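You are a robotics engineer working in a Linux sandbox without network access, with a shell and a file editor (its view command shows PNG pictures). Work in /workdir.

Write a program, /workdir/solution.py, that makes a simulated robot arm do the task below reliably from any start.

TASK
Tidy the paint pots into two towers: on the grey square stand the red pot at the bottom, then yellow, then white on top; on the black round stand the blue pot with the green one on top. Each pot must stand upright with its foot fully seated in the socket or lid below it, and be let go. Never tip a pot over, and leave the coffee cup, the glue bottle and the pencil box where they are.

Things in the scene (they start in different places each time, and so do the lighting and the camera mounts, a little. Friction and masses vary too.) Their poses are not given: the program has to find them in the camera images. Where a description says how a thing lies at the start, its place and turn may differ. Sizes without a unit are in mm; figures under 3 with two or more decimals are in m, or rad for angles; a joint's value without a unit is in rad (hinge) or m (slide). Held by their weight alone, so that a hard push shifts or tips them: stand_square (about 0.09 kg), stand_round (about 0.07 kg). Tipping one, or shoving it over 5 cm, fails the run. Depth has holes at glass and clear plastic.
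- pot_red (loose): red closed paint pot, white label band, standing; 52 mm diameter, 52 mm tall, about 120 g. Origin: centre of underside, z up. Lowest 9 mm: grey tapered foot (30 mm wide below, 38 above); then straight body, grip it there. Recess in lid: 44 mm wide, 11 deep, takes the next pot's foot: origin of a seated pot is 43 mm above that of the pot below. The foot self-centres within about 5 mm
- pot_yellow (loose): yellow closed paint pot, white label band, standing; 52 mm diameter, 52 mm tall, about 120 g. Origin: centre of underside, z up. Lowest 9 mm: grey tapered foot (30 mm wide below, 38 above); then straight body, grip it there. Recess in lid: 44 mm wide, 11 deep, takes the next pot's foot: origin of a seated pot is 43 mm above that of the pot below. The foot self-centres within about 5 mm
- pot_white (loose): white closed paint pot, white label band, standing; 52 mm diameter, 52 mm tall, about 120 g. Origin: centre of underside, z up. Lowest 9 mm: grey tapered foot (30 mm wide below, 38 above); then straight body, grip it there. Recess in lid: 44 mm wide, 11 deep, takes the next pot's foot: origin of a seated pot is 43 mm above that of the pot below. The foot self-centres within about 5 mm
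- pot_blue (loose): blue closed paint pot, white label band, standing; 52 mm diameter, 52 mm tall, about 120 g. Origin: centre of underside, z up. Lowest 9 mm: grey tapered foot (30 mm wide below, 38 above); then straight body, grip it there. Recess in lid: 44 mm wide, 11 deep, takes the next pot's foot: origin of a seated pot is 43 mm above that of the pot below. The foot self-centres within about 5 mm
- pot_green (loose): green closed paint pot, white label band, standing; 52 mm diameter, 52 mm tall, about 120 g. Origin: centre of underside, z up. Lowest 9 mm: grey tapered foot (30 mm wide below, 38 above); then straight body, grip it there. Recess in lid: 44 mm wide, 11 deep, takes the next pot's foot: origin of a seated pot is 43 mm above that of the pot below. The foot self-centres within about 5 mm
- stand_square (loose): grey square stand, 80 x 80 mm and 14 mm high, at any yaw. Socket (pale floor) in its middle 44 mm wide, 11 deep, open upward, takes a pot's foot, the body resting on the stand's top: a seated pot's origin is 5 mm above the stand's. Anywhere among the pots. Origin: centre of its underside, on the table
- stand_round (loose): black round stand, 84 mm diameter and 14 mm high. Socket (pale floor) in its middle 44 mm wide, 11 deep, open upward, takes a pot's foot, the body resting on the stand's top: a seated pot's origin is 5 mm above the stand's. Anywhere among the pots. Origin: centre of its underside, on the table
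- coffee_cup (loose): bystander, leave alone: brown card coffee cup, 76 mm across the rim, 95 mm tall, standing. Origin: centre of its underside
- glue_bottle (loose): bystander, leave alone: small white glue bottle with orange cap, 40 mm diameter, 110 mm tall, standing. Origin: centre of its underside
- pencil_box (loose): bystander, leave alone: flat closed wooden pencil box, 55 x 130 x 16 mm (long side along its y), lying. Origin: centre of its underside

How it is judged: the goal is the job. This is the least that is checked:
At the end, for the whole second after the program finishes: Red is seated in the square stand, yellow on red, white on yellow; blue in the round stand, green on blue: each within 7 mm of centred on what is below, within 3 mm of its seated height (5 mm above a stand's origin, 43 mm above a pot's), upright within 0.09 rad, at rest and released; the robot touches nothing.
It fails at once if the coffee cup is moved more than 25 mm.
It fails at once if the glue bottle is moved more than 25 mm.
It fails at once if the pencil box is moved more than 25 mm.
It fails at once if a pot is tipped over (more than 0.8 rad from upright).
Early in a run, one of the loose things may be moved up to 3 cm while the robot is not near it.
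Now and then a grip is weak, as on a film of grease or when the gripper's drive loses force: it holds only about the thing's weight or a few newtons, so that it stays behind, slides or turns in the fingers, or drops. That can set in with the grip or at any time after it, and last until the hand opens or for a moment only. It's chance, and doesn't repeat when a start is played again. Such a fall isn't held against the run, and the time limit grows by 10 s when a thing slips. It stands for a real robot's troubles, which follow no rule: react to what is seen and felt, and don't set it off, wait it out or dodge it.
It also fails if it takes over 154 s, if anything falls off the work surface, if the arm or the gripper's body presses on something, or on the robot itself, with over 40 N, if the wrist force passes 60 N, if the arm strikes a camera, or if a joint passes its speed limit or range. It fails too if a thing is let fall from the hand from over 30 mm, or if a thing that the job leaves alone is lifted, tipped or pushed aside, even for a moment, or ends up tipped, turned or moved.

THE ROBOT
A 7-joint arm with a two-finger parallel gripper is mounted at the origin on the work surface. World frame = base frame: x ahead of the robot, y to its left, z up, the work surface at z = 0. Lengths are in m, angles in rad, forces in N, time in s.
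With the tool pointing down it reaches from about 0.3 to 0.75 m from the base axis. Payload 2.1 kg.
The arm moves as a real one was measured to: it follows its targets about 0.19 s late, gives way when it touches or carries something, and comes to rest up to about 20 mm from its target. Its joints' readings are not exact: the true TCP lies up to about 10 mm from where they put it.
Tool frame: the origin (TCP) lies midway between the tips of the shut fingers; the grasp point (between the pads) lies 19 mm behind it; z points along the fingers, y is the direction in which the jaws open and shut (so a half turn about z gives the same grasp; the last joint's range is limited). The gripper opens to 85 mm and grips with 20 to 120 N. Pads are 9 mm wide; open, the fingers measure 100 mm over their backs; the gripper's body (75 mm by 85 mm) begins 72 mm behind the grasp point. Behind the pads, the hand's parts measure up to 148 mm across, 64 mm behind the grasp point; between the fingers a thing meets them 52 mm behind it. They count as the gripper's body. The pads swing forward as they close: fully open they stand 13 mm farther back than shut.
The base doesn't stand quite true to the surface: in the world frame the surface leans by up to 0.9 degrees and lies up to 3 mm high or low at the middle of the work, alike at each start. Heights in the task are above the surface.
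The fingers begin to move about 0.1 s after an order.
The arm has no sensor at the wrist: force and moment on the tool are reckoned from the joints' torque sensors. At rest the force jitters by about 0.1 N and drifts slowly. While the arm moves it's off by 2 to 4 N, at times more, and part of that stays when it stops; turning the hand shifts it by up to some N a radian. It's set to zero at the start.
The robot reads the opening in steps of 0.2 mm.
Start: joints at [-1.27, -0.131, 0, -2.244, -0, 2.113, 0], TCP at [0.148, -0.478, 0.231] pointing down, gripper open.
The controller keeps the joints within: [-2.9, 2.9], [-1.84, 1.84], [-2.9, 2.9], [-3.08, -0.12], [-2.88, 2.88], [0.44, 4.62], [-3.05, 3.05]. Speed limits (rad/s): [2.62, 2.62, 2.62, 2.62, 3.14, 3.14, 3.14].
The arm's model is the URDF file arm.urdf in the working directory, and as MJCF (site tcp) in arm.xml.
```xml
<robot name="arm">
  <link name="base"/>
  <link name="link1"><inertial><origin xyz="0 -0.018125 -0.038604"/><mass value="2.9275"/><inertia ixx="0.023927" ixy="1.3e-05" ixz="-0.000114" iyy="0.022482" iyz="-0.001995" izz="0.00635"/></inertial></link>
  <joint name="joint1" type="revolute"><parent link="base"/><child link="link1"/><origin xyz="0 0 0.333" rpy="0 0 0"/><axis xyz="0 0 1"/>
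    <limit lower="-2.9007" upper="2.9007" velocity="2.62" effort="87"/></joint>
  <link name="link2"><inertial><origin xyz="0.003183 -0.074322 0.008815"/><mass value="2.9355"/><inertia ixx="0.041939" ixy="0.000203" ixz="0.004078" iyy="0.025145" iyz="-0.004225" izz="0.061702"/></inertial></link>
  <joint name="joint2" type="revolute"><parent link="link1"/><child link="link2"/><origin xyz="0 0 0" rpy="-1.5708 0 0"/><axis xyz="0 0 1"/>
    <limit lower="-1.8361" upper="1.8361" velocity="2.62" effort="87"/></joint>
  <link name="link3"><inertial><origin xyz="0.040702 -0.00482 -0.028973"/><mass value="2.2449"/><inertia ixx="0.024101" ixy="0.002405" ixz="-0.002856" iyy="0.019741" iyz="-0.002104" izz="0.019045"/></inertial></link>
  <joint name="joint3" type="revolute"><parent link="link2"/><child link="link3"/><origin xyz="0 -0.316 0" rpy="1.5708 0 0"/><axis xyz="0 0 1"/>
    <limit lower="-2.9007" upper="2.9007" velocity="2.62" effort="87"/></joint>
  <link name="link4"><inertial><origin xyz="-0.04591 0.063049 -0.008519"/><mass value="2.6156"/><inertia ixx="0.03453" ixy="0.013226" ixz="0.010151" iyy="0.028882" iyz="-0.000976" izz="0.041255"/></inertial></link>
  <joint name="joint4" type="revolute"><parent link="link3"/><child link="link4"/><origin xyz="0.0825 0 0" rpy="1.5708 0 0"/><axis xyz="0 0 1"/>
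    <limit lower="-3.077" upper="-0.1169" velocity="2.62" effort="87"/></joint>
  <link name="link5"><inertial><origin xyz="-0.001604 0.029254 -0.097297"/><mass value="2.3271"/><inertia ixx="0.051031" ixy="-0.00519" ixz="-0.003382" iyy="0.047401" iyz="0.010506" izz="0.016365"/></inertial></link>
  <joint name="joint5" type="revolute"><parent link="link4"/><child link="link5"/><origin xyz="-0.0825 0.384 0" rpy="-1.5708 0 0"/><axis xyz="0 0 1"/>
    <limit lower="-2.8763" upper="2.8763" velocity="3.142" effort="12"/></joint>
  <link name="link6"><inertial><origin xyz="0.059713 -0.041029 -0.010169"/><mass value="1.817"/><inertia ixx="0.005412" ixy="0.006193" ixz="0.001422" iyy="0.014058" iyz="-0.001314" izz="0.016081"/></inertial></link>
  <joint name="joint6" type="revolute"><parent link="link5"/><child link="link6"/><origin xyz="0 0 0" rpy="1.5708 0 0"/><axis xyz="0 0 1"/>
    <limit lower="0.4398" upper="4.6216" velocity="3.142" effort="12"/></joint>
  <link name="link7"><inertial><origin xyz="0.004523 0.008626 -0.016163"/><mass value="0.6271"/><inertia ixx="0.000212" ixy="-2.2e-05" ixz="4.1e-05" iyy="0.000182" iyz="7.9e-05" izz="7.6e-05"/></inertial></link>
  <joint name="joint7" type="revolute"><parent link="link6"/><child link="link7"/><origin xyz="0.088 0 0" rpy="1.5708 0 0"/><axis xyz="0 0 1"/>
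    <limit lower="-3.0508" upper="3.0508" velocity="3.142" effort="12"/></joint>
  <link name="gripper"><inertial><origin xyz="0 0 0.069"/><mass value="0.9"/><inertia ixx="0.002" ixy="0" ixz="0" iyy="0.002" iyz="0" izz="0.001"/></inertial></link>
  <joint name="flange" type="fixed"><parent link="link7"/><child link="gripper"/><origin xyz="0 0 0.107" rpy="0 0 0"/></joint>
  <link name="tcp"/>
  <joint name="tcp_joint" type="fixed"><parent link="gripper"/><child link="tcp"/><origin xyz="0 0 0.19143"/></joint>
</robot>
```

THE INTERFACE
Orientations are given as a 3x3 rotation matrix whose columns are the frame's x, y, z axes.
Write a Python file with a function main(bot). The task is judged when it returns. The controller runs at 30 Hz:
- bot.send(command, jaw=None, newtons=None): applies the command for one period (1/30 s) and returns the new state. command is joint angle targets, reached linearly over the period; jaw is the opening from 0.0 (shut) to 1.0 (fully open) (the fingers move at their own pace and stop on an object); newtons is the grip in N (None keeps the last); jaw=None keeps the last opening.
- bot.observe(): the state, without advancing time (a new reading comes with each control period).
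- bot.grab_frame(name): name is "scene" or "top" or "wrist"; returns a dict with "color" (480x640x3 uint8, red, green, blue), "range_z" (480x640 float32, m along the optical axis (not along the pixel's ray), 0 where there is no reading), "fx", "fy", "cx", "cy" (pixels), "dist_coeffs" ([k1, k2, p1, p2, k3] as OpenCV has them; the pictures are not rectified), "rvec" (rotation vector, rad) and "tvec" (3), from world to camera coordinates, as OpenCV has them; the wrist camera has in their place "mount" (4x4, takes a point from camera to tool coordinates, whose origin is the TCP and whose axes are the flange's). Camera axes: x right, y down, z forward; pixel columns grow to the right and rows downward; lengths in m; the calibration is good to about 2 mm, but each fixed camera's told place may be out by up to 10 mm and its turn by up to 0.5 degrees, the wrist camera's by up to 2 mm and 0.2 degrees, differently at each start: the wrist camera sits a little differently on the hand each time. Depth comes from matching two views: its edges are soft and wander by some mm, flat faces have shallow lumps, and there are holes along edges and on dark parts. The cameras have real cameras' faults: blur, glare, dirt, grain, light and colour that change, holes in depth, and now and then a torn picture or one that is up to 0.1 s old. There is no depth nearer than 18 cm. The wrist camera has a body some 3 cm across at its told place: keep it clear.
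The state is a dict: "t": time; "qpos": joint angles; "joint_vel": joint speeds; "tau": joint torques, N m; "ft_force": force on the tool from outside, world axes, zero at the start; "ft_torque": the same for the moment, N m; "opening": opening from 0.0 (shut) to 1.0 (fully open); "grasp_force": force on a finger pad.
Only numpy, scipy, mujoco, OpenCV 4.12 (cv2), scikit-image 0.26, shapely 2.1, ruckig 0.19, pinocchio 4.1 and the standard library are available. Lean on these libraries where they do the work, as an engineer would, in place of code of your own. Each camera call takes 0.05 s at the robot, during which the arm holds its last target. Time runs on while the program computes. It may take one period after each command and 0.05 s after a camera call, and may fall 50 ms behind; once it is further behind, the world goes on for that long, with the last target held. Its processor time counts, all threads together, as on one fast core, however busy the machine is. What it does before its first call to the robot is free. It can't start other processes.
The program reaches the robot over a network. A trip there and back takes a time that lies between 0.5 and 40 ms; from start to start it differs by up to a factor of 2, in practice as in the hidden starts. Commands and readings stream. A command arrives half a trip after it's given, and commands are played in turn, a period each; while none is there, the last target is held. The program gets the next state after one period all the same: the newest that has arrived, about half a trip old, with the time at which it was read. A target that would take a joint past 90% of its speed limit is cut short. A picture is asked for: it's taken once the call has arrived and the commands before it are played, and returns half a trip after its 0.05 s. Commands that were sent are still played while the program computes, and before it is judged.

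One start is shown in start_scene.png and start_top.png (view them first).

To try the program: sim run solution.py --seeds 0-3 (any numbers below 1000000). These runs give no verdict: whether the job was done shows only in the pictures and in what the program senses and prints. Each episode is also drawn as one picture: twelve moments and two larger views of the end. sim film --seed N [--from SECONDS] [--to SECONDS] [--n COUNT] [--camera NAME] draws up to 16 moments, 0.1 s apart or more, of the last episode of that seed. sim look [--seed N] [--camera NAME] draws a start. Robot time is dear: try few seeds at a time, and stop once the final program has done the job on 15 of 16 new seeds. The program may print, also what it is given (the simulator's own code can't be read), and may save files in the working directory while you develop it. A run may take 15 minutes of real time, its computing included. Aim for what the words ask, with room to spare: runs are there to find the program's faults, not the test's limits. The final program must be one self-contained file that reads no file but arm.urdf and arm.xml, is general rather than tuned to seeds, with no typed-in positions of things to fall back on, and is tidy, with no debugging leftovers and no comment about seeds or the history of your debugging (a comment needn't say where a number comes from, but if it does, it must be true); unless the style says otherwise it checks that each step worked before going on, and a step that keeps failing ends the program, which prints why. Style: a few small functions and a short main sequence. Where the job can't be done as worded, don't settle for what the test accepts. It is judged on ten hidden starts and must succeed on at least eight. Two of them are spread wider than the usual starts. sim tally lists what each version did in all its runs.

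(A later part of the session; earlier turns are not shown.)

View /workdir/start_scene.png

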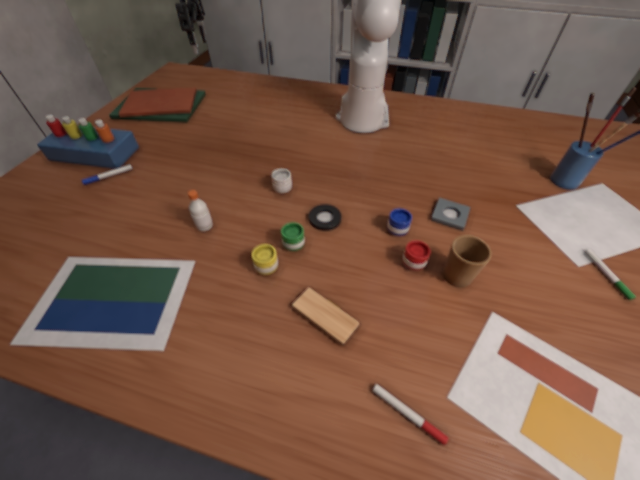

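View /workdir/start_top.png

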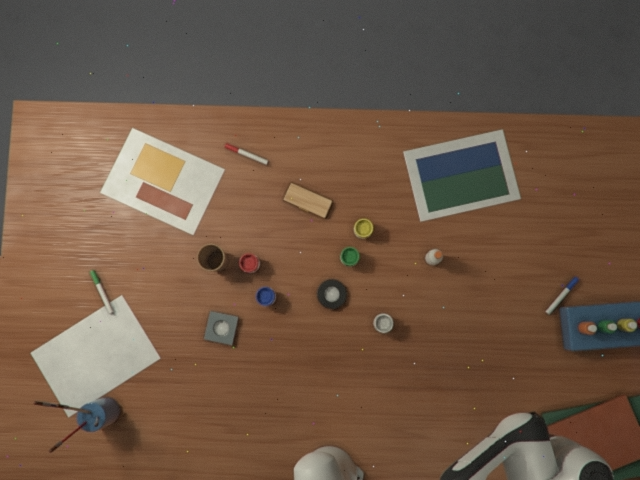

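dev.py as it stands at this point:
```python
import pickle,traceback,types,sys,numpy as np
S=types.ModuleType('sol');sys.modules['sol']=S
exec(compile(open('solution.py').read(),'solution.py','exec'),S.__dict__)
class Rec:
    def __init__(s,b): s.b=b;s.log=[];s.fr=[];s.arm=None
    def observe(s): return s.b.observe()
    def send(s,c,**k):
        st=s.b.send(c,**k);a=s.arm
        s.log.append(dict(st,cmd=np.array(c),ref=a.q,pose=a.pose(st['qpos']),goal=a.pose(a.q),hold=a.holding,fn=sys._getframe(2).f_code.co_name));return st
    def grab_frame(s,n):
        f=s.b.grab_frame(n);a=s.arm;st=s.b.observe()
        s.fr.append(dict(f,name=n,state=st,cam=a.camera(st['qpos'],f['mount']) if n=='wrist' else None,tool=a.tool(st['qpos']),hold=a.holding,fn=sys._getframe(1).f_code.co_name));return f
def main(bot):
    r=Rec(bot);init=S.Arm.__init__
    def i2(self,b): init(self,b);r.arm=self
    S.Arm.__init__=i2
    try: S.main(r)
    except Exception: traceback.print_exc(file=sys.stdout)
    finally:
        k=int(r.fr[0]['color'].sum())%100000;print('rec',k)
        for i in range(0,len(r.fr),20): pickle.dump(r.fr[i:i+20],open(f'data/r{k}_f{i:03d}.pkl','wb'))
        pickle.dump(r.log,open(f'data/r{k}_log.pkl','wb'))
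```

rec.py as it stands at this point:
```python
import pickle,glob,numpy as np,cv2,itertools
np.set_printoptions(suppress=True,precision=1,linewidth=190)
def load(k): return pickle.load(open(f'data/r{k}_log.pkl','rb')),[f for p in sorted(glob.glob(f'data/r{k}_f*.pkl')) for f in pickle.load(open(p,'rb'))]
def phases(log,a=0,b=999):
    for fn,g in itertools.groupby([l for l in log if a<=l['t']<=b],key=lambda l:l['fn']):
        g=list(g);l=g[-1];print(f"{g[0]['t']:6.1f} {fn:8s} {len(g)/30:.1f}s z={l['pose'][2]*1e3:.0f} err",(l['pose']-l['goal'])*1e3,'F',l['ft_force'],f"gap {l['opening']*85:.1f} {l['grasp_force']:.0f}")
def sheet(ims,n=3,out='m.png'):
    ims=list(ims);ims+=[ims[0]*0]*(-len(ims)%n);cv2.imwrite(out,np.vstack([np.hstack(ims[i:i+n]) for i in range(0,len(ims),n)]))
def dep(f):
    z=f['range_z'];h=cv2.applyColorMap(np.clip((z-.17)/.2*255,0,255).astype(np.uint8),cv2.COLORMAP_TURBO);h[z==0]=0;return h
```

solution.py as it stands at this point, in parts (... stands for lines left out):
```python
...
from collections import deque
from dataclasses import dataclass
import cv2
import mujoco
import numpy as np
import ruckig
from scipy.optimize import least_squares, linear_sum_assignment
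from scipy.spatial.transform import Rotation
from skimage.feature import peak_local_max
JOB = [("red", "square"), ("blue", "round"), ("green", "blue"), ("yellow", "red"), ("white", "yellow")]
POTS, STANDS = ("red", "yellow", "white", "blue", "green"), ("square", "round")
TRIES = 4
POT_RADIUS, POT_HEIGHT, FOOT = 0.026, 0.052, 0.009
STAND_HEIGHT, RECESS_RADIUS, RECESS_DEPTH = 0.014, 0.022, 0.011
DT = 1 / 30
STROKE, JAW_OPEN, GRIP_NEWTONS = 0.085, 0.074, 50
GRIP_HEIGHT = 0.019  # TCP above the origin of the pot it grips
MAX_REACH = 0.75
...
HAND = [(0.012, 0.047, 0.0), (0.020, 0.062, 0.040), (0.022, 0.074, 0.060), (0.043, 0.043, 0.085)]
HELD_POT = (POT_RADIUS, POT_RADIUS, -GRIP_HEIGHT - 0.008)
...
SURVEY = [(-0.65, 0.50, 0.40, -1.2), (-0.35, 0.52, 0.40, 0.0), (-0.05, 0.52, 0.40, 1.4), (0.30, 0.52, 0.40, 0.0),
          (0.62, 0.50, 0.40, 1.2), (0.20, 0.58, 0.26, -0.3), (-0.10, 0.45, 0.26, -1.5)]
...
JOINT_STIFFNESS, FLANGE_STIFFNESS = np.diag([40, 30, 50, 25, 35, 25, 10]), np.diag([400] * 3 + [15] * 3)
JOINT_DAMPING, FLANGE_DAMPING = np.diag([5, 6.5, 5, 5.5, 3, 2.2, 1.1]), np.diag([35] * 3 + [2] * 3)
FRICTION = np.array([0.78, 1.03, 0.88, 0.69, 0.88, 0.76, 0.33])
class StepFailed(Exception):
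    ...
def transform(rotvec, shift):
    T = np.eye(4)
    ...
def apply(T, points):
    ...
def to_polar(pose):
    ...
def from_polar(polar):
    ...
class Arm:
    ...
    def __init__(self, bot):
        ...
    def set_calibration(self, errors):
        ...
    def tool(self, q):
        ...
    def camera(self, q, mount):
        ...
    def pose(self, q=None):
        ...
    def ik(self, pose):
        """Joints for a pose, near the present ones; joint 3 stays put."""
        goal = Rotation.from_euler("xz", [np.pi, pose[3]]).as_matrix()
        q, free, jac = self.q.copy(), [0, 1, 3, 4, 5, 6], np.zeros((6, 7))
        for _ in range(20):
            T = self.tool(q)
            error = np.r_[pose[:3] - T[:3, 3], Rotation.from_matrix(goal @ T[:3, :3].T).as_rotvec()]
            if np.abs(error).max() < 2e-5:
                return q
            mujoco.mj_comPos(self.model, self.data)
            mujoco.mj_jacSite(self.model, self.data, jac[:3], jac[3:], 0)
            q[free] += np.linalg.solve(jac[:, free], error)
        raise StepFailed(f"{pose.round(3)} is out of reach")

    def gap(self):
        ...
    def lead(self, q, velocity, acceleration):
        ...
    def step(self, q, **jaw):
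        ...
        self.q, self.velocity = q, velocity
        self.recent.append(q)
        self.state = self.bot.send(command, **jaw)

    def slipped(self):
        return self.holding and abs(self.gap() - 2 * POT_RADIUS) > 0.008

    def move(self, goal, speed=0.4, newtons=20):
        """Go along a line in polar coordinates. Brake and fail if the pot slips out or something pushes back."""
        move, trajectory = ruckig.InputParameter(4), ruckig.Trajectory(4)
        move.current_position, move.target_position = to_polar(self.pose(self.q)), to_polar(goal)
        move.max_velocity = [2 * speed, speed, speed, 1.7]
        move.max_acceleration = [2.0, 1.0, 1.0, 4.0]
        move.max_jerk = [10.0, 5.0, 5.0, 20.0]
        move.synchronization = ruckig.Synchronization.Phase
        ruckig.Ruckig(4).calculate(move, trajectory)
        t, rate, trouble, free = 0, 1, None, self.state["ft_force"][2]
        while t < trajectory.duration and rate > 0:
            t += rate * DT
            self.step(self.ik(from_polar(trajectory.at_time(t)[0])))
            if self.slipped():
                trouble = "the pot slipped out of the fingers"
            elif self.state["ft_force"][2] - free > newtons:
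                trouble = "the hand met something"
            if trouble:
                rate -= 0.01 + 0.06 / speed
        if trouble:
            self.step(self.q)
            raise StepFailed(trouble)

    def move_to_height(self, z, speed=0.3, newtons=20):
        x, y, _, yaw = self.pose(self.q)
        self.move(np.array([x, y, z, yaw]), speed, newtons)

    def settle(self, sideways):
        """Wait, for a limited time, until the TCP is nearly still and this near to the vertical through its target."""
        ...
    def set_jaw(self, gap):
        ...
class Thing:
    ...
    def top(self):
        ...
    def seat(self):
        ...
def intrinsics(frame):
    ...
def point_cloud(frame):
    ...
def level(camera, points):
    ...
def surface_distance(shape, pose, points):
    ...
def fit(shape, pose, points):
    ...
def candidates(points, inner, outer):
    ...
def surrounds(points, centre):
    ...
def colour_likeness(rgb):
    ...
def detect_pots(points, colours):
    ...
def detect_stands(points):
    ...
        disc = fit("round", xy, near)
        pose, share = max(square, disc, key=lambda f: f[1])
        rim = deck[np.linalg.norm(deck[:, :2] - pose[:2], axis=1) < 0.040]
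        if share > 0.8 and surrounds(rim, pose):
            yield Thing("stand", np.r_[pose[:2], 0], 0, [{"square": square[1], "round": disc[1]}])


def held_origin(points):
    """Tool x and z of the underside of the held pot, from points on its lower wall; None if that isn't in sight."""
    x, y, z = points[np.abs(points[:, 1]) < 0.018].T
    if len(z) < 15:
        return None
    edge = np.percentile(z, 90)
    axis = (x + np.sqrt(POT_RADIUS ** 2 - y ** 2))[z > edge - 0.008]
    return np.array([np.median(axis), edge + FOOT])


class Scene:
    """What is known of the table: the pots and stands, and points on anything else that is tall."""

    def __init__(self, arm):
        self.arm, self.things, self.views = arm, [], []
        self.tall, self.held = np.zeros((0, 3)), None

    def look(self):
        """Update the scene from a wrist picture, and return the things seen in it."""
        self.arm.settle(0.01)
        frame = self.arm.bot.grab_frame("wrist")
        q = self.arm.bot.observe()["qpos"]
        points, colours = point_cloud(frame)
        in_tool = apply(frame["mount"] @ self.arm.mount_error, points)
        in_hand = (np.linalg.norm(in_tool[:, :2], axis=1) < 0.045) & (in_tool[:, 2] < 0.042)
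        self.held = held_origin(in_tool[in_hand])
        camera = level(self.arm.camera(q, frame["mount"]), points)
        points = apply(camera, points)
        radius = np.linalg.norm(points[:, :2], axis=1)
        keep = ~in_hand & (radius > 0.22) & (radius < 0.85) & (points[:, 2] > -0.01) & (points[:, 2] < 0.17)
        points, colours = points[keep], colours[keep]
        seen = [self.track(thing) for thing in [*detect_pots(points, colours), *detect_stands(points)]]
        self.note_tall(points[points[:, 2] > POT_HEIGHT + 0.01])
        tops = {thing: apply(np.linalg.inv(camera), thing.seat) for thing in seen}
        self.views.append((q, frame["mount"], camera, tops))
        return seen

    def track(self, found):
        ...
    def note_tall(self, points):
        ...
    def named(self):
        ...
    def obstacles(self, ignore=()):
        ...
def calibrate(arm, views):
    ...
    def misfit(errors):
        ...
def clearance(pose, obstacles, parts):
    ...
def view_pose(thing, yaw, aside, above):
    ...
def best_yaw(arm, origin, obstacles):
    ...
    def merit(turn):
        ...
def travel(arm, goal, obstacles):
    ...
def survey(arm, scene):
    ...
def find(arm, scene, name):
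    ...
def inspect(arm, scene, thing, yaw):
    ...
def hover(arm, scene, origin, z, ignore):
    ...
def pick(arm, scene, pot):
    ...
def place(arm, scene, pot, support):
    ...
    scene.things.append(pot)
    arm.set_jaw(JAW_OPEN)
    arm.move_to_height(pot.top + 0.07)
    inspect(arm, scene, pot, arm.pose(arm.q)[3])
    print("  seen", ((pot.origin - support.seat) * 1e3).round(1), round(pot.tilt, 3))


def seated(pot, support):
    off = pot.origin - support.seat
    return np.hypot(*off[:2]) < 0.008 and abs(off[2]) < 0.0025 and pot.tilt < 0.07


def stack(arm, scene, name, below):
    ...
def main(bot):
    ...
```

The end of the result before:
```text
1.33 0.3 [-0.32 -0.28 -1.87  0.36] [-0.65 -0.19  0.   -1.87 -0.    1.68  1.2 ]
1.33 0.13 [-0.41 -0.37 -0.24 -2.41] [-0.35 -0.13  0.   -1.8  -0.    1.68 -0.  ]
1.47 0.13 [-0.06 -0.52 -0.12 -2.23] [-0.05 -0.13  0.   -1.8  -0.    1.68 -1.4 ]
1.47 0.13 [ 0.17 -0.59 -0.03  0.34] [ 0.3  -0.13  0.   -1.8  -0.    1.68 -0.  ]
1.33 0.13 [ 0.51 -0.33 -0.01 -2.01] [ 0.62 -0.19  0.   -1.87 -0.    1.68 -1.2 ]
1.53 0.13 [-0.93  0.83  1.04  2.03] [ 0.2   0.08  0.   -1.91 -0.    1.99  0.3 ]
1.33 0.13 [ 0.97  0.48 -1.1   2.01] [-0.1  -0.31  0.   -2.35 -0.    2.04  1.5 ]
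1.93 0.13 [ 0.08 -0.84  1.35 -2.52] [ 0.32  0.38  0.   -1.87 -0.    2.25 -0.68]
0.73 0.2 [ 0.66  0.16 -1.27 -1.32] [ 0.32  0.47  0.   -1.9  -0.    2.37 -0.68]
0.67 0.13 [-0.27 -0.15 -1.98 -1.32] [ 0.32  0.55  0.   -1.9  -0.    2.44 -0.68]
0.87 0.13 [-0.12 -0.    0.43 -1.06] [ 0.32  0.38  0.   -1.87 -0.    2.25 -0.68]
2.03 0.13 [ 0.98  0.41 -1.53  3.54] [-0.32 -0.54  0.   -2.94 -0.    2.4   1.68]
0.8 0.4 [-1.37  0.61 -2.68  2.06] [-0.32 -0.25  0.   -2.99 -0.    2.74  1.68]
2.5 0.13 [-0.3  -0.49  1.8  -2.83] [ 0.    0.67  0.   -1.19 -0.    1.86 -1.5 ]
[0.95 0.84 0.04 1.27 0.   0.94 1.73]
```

```bash
cd /workdir; python - <<'E'
s=open('solution.py').read()
a="            if np.abs(error).max() < 2e-5:\n"
assert a in s
s=s.replace(a,"            if np.abs(error).max() < 2e-5 and np.all(np.abs(q - middle) < span - 0.02):\n")
s=s.replace("        for _ in range(20):\n            T = self.tool(q)","        middle, span = self.model.jnt_range.mean(axis=1), np.ptp(self.model.jnt_range, axis=1) / 2\n        for _ in range(20):\n            T = self.tool(q)")
open('solution.py','w').write(s)
E
rm data/r10923_f* data/p0*; sim run dev.py --seeds 1-3
```

```text
seed 1: ran (85.53 s, 1.95 s of it while the program computed)
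  peaks (forces smoothed over 0.04 s; joint_speed as a share of its limit): {'wrist_N': 11.16, 'joint_speed': 0.61}
  printed:
    11.85 7 {'red': [0.529, -0.148, 0.0], 'yellow': [0.528, -0.242, 0.001], 'white': [0.648, 0.077, 0.0], 'blue': [0.652, 0.252, -0.0], 'green': [0.564, -0.025, 0.0], 'square': [0.375, 0.287, 0.0], 'round': [0.423, -0.044, 0.0]} [ 0.     0.006 -0.001 -0.001  0.02  -0.013  0.022]
      held 16.5333 [ 6.7 38.6] 52.07774985465221
      held [ 3.1 27.3]
      placed [ 0.7  0.3 -0.2]
      seen [-0.5 -0.2 -0.1] 0.004
      held 26.8917 [ 1.5 23.5] 54.935095704640844
      held [ 6.6 32.6]
    blue on round, at 30.8 s: the hand met something
      held [ 3.8 28.6]
    blue on round, at 34.8 s: the hand met something
      held [ 3.4 27.3]
    blue on round, at 38.8 s: the hand met something
      held [ 4.6 29.4]
      placed [ 1.3 -0.6 -0.6]
      seen [ 0.3 -1.   0.1] 0.002
      held 49.1667 [ 3.3 26.5] 52.17819036450237
      held [ 5.1 30.5]
    green on blue, at 52.8 s: the hand met something
      held [ 2.4 24.7]
      placed [ 1.2 -0.3 -0.5]
      seen [ 1.  -1.3  0.1] 0.004
      held 63.0583 [ 4.3 30.9] 54.89160247178006
      held [ 6.9 36.8]
      placed [ 0.8  0.9 -0.3]
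      seen [ 0.6  0.2 -0. ] 0.006
      held 74.3333 [ 2.5 24.6] 55.31115886056796
      held [ 1.4 21.7]
    white on yellow, at 78.3 s: the hand met something
      held [ 3.8 29.4]
      placed [ 0.8  0.5 -0.6]
      seen [ 1.2 -0.2 -0. ] 0.003
    Both towers stand.
    rec 58873
seed 2: ran (34.71 s, 0.86 s of it while the program computed)
  peaks (forces smoothed over 0.04 s; joint_speed as a share of its limit): {'wrist_N': 9.97, 'joint_speed': 0.55}
  printed:
    11.8083 7 {'red': [0.507, 0.064, 0.0], 'yellow': [0.484, -0.07, 0.0], 'white': [0.455, -0.342, 0.0], 'blue': [0.495, 0.152, 0.0], 'green': [0.634, 0.118, 0.0], 'square': [0.535, -0.176, 0.0], 'round': [0.51, 0.265, 0.0]} [ 0.     0.006 -0.003  0.002  0.019 -0.014  0.02 ]
      held 16.425 [ 2.2 25.3] 52.253953558138164
      held [ 1.3 23.8]
    red on square, at 20.0 s: the hand met something
      held [ 6.6 32.4]
    red on square, at 24.5 s: the hand met something
      held [ 3.9 29.4]
    red on square, at 28.6 s: the hand met something
      held [ 3.7 30.2]
    red on square, at 32.8 s: the hand met something
    Giving up: red could not be seated on square in 4 tries.
    rec 39903
seed 3: ran (54.7 s, 1.6 s of it while the program computed)
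  peaks (forces smoothed over 0.04 s; joint_speed as a share of its limit): {'wrist_N': 10.69, 'joint_speed': 0.55}
  printed:
    11.9 7 {'red': [0.359, -0.33, 0.0], 'yellow': [0.531, 0.356, 0.0], 'white': [0.557, 0.248, -0.0], 'blue': [0.483, 0.104, 0.0], 'green': [0.493, -0.067, 0.0], 'square': [0.595, -0.126, 0.0], 'round': [0.61, 0.073, 0.0]} [ 0.     0.005 -0.001 -0.003  0.02  -0.011  0.019]
      held 16.975 [ 2.  25.8] 52.47130105395627
      held [ 0.3 23.3]
      placed [ 0.3 -0.7 -0.2]
      seen [ 0.6 -0.5 -0. ] 0.003
      held 26.8833 [ 0.5 22.9] 41.75811707857065
      held [ 3.  27.9]
      placed [-0.2 -0.5 -0.2]
      seen [-0.8 -0.2  0. ] 0.003
      held 36.5 [ 1.2 25.2] 52.25386022559178
      held [ 2.6 29.2]
    green on blue, at 40.2 s: the hand met something
      held [ 0.9 24.7]
    green on blue, at 44.4 s: the hand met something
      held [ 2.5 28.7]
    green on blue, at 48.6 s: the hand met something
      held [ 1.1 25.8]
    green on blue, at 52.8 s: the hand met something
    Giving up: green could not be seated on blue in 4 tries.
    rec 98587
seed 1 drawn, picture: /workdir/pics/film_7_1.png
seed 2 drawn, picture: /workdir/pics/film_7_2.png
seed 3 drawn, picture: /workdir/pics/film_7_3.png
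3 run
```

```bash
cd /workdir; python - <<'E'
from rec import *
import solution as S
log,fr=load(39903)
for l in log:
    if 18.6<l['t']<20.2:print(l['t'],l['fn'],round(l['pose'][2]*1e3,1),(l['pose']-l['goal'])[:3]*1e3,l['ft_force'],round(l['opening']*85,1))
log,fr=load(58873);phases(log,11,28)
ims=[];cr=[]
for f in [f for f in fr if f['hold']][:8]:
    z=f['range_z'];v,u=np.nonzero(z)
    r=cv2.undistortPoints(np.c_[u,v].astype(np.float32)[:,None],S.intrinsics(f),f['dist_coeffs'])[:,0]
    P=S.apply(np.linalg.inv(f['tool'])@f['cam'],np.c_[r,np.ones(len(u))]*z[v,u,None])
    P=P[(np.hypot(*P[:,:2].T)<.045)&(P[:,2]<.06)&(abs(P[:,1])<.018)]
    im=np.full((400,240,3),255,np.uint8)
    for k in range(0,60,10):cv2.line(im,(0,k*6+20),(240,k*6+20),(200,200,200))
    cv2.line(im,(80,0),(80,400),(200,200,200))
    for x,y,zz in P: cv2.circle(im,(int(80+(x+np.sqrt(.026**2-y*y))*6000),int(20+zz*6000)),0,(200,0,0))
    ims.append(np.vstack([im,f['color'][190:430,150:390,::-1],dep(f)[190:430,150:390]]))
sheet(ims,8)
E
```

View /workdir/m.png

```text
18.625 move 58.5 [-0.6 -2.9  4. ] [-0.  -2.1 -1.8] 50.2
18.6583 move 54.8 [-0.1 -0.3  1.2] [ 1.9 -0.7 -1.5] 50.2
18.6917 move 52.2 [ 0.2  1.6 -0.9] [ 0.3 -0.4 -1.2] 50.2
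18.725 move 50.7 [ 0.4  2.7 -2.3] [ 0.2 -0.1 -3.2] 50.2
18.7583 move 50.3 [ 0.4  3.  -2.7] [-0.9  0.8 -3.5] 50.2
18.7917 move 50.4 [ 0.4  2.5 -2.6] [ 1.  -0.3 -0.3] 50.2
18.825 move 50.7 [ 0.4  1.9 -2.1] [-0.1 -0.7 -1. ] 50.2
18.8583 move 50.8 [ 0.3  1.2 -1.3] [ 0.1 -0.1 -0.5] 50.2
18.8917 move 50.9 [ 0.3  0.6 -0.2] [ 0.4  0.1 -1.8] 50.2
18.925 move 50.9 [0.2 0.3 1.2] [ 0.   0.5 -1.7] 50.2
18.9583 move 50.7 [0.2 0.2 2.7] [-0.6  0.9 -0.8] 50.2
18.9917 move 50.2 [0.2 0.2 3.9] [-0.1  0.6 -0.5] 50.2
19.025 move 49.4 [0.3 0.2 4.5] [-0.9 -0.8 -1.4] 50.2
19.0583 move 48.2 [0.3 0.1 4.4] [-0.6 -1.1 -1.2] 50.2
19.0917 move 47.0 [0.4 0.1 3.7] [-1.1  0.  -1.9] 50.2
19.125 move 45.7 [0.4 0.1 2.7] [-0.5 -1.3 -1.4] 50.2
19.1583 move 44.8 [0.4 0.  1.8] [-0.8  0.6 -0.8] 50.2
19.1917 move 44.1 [0.3 0.1 1.1] [ 0.6  0.2 -2.1] 50.2
19.225 settle 43.9 [0.2 0.1 0.9] [ 0.4 -0.2 -0.9] 50.2
19.2583 settle 43.8 [0.1 0.  0.8] [ 0.2 -0.2 -0.4] 50.2
19.2917 settle 43.8 [ 0.1 -0.   0.8] [ 0.7 -0.3 -0.4] 50.2
19.325 settle 43.8 [ 0.  -0.1  0.8] [ 1.   0.1 -0.5] 50.2
19.3583 move 43.7 [-0.  -0.2  0.8] [ 1.  -0.4 -1. ] 50.2
19.3917 move 43.7 [-0.1 -0.3  1. ] [ 1.2 -0.6 -0.8] 50.2
19.425 move 43.7 [-0.1 -0.4  1.5] [ 1.1 -1.  -1.4] 50.2
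19.4583 move 43.6 [-0.2 -0.5  2.4] [ 1.8 -0.2 -1.4] 50.2
19.4917 move 43.3 [-0.2 -0.6  3.4] [ 1.3 -0.4 -1.3] 50.2
19.525 move 42.8 [-0.2 -0.6  4.2] [-0.5 -0.9 -0.6] 50.2
19.5583 move 41.8 [-0.1 -0.6  4.5] [-1.2 -0.  -0.6] 50.2
19.5917 move 40.4 [-0.1 -0.6  4.5] [-2.1 -1.1  0.8] 50.2
19.625 move 38.9 [-0.1 -0.6  4.3] [-0.7 -1.  -1. ] 50.2
19.6583 move 37.4 [-0.1 -0.5  4.1] [ 0.9 -0.8 -1.4] 50.2
19.6917 move 35.8 [-0.1 -0.5  3.9] [-0.1 -2.8 -0.4] 50.2
19.725 move 34.2 [-0.1 -0.4  3.7] [ 0.3 -2.1 -0.6] 50.2
19.7583 move 32.7 [-0.1 -0.3  3.5] [ 1.6 -1.3 -0.6] 50.2
19.7917 move 31.3 [-0.1 -0.3  3.4] [-0.2 -0.3 -0.3] 50.2
19.825 move 29.9 [-0.2 -0.2  3.3] [ 0.5 -0.8 -1.1] 50.2
19.8583 move 28.5 [-0.2 -0.2  3.2] [-1.3 -1.2 -2.8] 50.2
19.8917 move 27.2 [-0.2 -0.2  3.2] [ 0.7 -0.6 -1.7] 50.2
19.925 move 25.9 [-0.2 -0.2  3. ] [ 0.4 -0.7 -0.9] 50.2
19.9583 move 24.6 [-0.2 -0.2  2.4] [ 0.9  0.5 -1.8] 50.2
19.9917 move 23.6 [-0.1 -0.2  1.6] [-8.   1.5 25.2] 50.2
20.025 move 23.8 [ 0.4 -0.4  1.8] [-0.  -1.5 -0.6] 50.2
20.0583 move 23.9 [ 0.6 -0.4  1.8] [-1.3 -1.5 -2.6] 50.2
20.0917 move 23.9 [ 0.6 -0.4  1.6] [-1.3 -1.9 -2.1] 50.2
20.125 move 23.9 [ 0.6 -0.4  1. ] [-1.4 -1.7 -2.5] 50.2
20.1583 move 23.8 [ 0.5 -0.4 -0.2] [-1.9 -1.6 -2.4] 50.2
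20.1917 move 23.8 [ 0.5 -0.4 -2.1] [-1.8 -1.5 -2.6] 50.2
  11.0 move     0.7s z=259 err [ 0.5  0.7 -0.6  2.6] F [ 0.   0.6 -1. ] gap 73.9 0
  11.8 settle   0.1s z=259 err [ 0.5  0.7 -0.6  2.1] F [ 0.4  0.5 -1.1] gap 73.9 0
  12.1 move     1.0s z=123 err [ 1.  -0.2  0.3  0.5] F [-1.  -0.7  1.2] gap 73.9 0
  13.1 settle   0.2s z=124 err [ 1.5 -0.1  1.5  0.8] F [-1.6  0.4 -0.4] gap 73.9 0
  13.3 move     0.8s z=61 err [ 0.1  0.2 -1.   4. ] F [-0.8  0.9  0.9] gap 73.9 0
  14.1 settle   0.1s z=61 err [ 0.1 -0.1 -0.9  3.3] F [0.4 1.5 0.9] gap 73.9 0
  14.3 move     0.7s z=18 err [-0.8 -0.  -1.2  1.2] F [-0.7 -0.3  0.8] gap 73.9 0
  15.0 settle   0.2s z=18 err [-0.1 -0.2 -0.8  1. ] F [-1.2 -1.4  1.7] gap 73.9 0
  15.2 set_jaw  0.4s z=20 err [ 1.3 -0.5  1.5  0.6] F [-0.7  0.1 -2. ] gap 50.2 52
  15.6 move     0.8s z=102 err [-0.   0.7  1.7  1.4] F [-0.7 -0.5 -1.7] gap 50.2 52
  16.4 settle   0.2s z=100 err [-0.5  0.8  0.5  1.3] F [-0.4  1.2 -1.2] gap 50.2 52
  16.7 move     1.6s z=103 err [ 0.5 -1.4 -0.6 -4.5] F [ 2.7  0.9 -0.7] gap 50.2 52
  18.3 settle   0.1s z=103 err [ 0.7 -1.6 -0.5 -4.5] F [ 1.1  0.9 -0.5] gap 50.2 52
  18.6 move     0.8s z=41 err [-0.9 -0.  -2.2  1.9] F [ 2.8  1.9 -1.4] gap 50.2 52
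  19.3 settle   0.1s z=41 err [-0.6  0.2 -1.8  1.4] F [ 2.9  1.6 -1.8] gap 50.2 52
  19.5 move     0.7s z=24 err [0.7 0.3 1.9 0.2] F [ 1.9  3.2 -0.5] gap 50.2 52
  20.2 settle   0.1s z=24 err [0.7 0.3 1.8 0.3] F [0.8 2.4 0.1] gap 50.2 52
  20.3 set_jaw  0.4s z=23 err [0.5 0.1 1.3 0.2] F [2.2 0.8 1.1] gap 73.9 0
  20.7 move     1.3s z=127 err [ 0.2 -0.7  0.3 -4.9] F [ 2.3  2.5 -0.9] gap 73.9 0
  22.1 settle   0.1s z=127 err [ 0.3 -0.6 -0.3 -3.9] F [1.5 3.  0.1] gap 73.9 0
  22.3 move     1.2s z=124 err [-0.2  0.7  1.6 -0.3] F [0.2 3.5 0.9] gap 73.9 0
  23.5 settle   0.1s z=124 err [-0.4  1.   1.6  0.1] F [ 1.   3.7 -0.1] gap 73.9 0
  23.7 move     0.8s z=61 err [-0.4 -0.3 -0.8  3.8] F [ 2.1  3.3 -0.4] gap 73.9 0
  24.5 settle   0.1s z=61 err [-0.2 -0.3 -0.7  3.6] F [2.5 3.1 0. ] gap 73.9 0
  24.7 move     0.7s z=18 err [-0.8 -0.4 -1.3  2.1] F [ 1.8  3.4 -1.4] gap 73.9 0
  25.4 settle   0.1s z=18 err [-0.4 -0.2 -0.9  1.8] F [1.7 2.7 0.4] gap 73.9 0
  25.5 set_jaw  0.4s z=20 err [0.8 0.2 1.  1. ] F [-0.1  3.6 -2.3] gap 49.4 55
  25.9 move     0.8s z=102 err [0.2 0.2 1.8 1. ] F [ 2.   1.5 -2.2] gap 49.4 55
  26.8 settle   0.2s z=100 err [-0.3 -0.   0.2  1. ] F [ 1.9  2.3 -1.1] gap 49.4 55
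  27.0 move     1.0s z=122 err [14.6 42.2 -2.4 40.6] F [ 4.3  6.2 -2.8] gap 49.4 55
```

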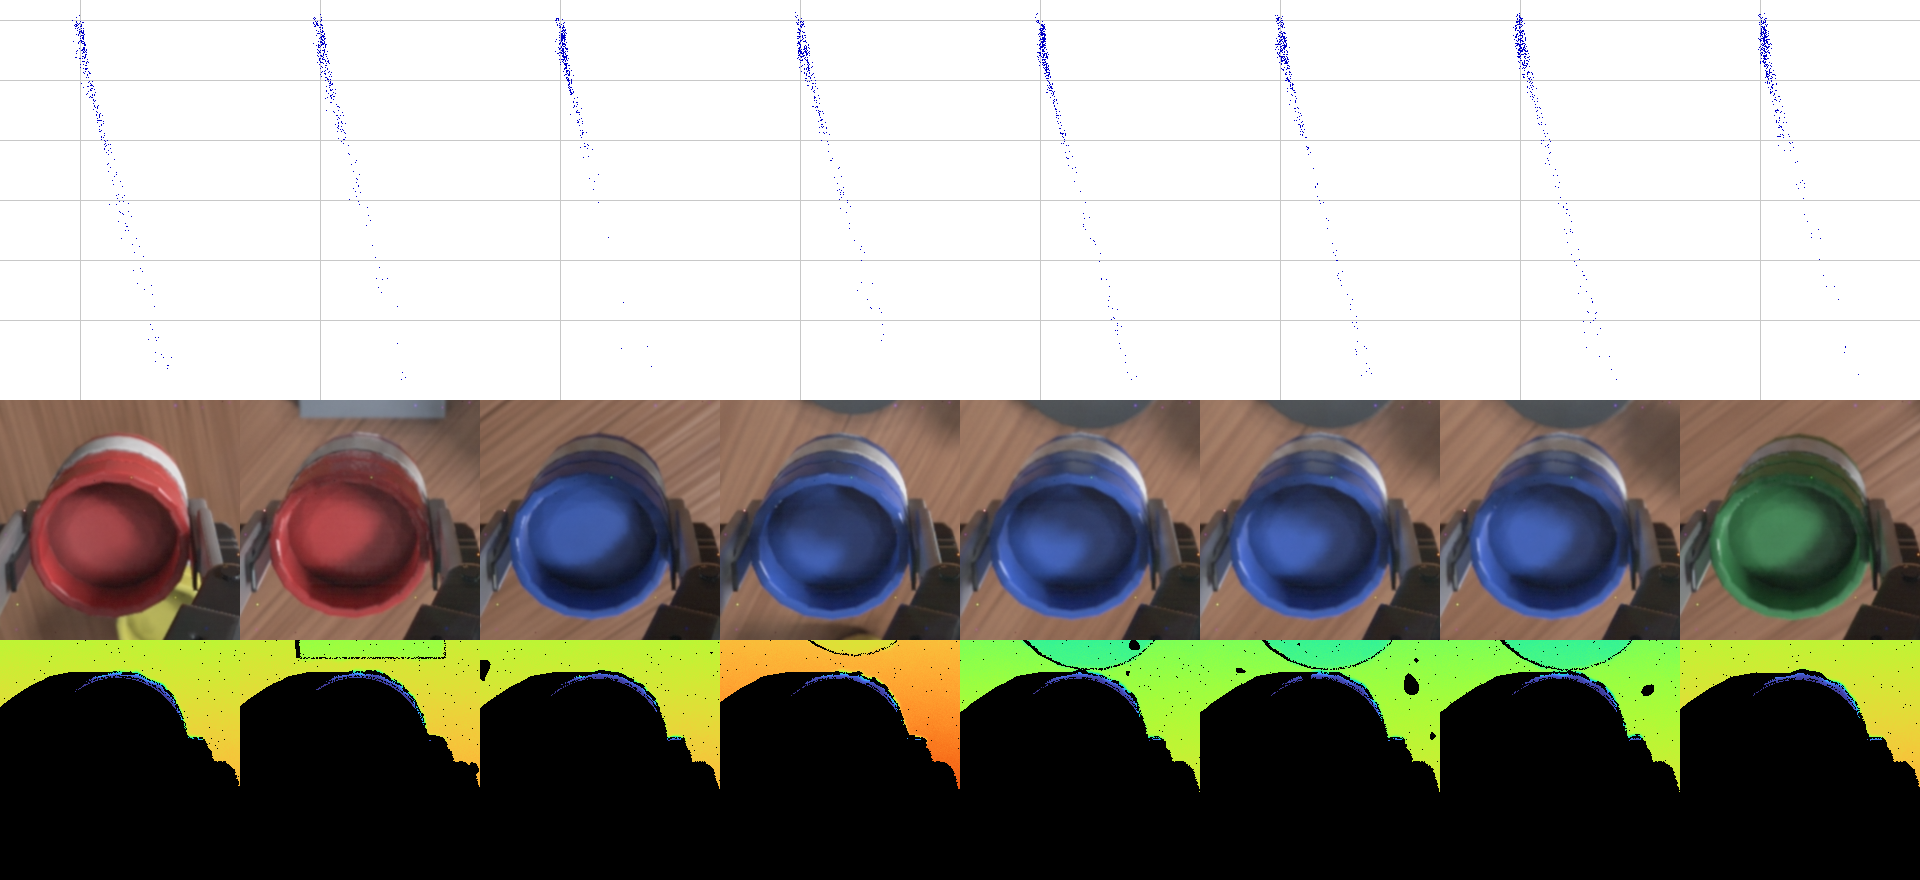

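```bash
cd /workdir; python - <<'E'
s=open('solution.py').read()
def R(a,b):
    global s
    assert s.count(a)==1,a
    s=s.replace(a,b)
def between(a,b,new):
    global s
    i=s.index(a);j=s.index(b,i) if b else len(s)
    s=s[:i]+new+s[j:]
between('def held_origin','class Scene','''def held_origin(points, eye):
    """Tool x and z of the held pot's underside, from tool-frame points on its lower wall; None if there are none."""
    x, y, z = points[np.abs(points[:, 1]) < 0.018].T
    if len(z) < 12:
        return None
    axis = x + np.sqrt(POT_RADIUS ** 2 - y ** 2)
    centre = np.median(axis[z < np.percentile(z, 5) + 0.004])
    # Depth smears from the wall's lower edge towards the table, so follow each ray back to the wall.
    on_wall = z - (axis - centre) * (z - eye[2]) / (x - eye[0])
    return np.array([centre, np.percentile(on_wall, 90) + FOOT])


''')
R("held_origin(in_tool[in_hand])",'held_origin(in_tool[in_hand], frame["mount"][:3, 3])')
R('''        t, rate, trouble, free = 0, 1, None, self.state["ft_force"][2]
''','''        t, rate, trouble = 0, 1, None
        free, push = self.state["ft_force"][2], deque([0], maxlen=3)
''')
R('''            if self.slipped():
''','''            push.append(self.state["ft_force"][2] - free)
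            if self.slipped():
''')
R('''self.state["ft_force"][2] - free > newtons''','min(push) > newtons')
R("speed=0.4, newtons=20","speed=0.4, newtons=15");R("speed=0.3, newtons=20","speed=0.3, newtons=15")
between('def hover','def seated','''def hover(arm, scene, pose, ignore):
    travel(arm, pose, scene.obstacles(ignore))
    arm.move(pose, speed=0.3)
    arm.settle(0.0015)


def shifted(held):
    return held is None or abs(held[0]) > 0.004 or abs(held[1] - GRIP_HEIGHT) > 0.005


def set_down(arm, scene, pot, origin, yaw, ignore=()):
    """Lower the held pot to an origin, allowing for how it sits in the fingers, let go and look at it."""
    ahead, below = (0, GRIP_HEIGHT) if scene.held is None else scene.held
    below = below if shifted(scene.held) else GRIP_HEIGHT
    pose = np.r_[origin + [-ahead * np.cos(yaw), -ahead * np.sin(yaw), below], yaw]
    hover(arm, scene, pose + [0, 0, FOOT + 0.008, 0], ignore)
    try:
        arm.move_to_height(pose[2] - 0.002, speed=0.025, newtons=8)
    except StepFailed:
        if arm.pose()[2] > pose[2] + 0.006:
            raise
    arm.settle(0.003)
    print("  placed", ((arm.pose()[:3] - pose[:3]) * 1e3).round(1))
    pot.origin = origin
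    scene.things.append(pot)
    arm.set_jaw(JAW_OPEN)
    arm.move_to_height(pot.top + 0.07)
    inspect(arm, scene, pot, yaw)
    print("  seen", ((pot.origin - origin) * 1e3).round(1), round(pot.tilt, 3))


def pick(arm, scene, pot):
    inspect(arm, scene, pot, best_yaw(arm, pot.origin, scene.obstacles([pot])))
    yaw = best_yaw(arm, pot.origin, scene.obstacles([pot]))
    hover(arm, scene, np.r_[pot.origin[:2], pot.top + 0.01, yaw], [pot])
    arm.move_to_height(pot.origin[2] + GRIP_HEIGHT, speed=0.08, newtons=10)
    arm.settle(0.0012)
    arm.set_jaw(0)
    arm.holding = True
    scene.things.remove(pot)
    arm.move_to_height(pot.origin[2] + 0.06)
    scene.look()
    print("  held", arm.state["t"], None if scene.held is None else (scene.held * 1e3).round(1), arm.state["grasp_force"])
    if shifted(scene.held):
        set_down(arm, scene, pot, pot.origin, yaw)
        raise StepFailed("the pot shifted in the fingers")


def place(arm, scene, pot, support):
    inspect(arm, scene, support, best_yaw(arm, support.seat, scene.obstacles([support])))
    print("  held", None if scene.held is None else (scene.held * 1e3).round(1))
    set_down(arm, scene, pot, support.seat, best_yaw(arm, support.seat, scene.obstacles([support])), [support])


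''')
open('solution.py','w').write(s)
E
python - <<'E'
from rec import *
import solution as S
for k in (58873,39903,98587):
  log,fr=load(k);o=[]
  for f in [f for f in fr if f['hold']]:
    P=S.apply(np.linalg.inv(f['tool'])@f['cam'],S.point_cloud(f)[0]);P=P[(np.hypot(*P[:,:2].T)<.045)&(P[:,2]<.042)]
    o.append(np.r_[S.held_origin(P,f['mount'][:3,3])*1e3,len(P)])
  print(np.array(o).T)
E
```

```text
[[  0.4   0.2   0.5   0.5   0.5   0.3  -0.1   0.6   0.8   0.8   0.1   0.2   0.5   0.6   0.9]
 [ 18.3  16.9  17.1  16.9  17.5  16.7  15.6  17.5  17.3  17.9  15.9  15.8  17.3  17.2  18. ]
 [ 90.  107.  107.  106.  117.  102.  117.  136.  124.  115.   97.   85.  115.   98.   98. ]]
[[ -0.1  -0.3  -0.4  -0.1  -0.3]
 [ 16.5  16.2  16.5  17.2  16.1]
 [ 95.  102.  108.  104.  104. ]]
[[ -0.   -0.5  -0.3  -0.   -0.9  -0.6  -0.7  -0.5  -0.7]
 [ 17.5  16.5  17.2  18.4  16.3  16.8  16.9  17.1  16.7]
 [101.  108.  132.  134.  108.  102.  100.   89.   97. ]]
```

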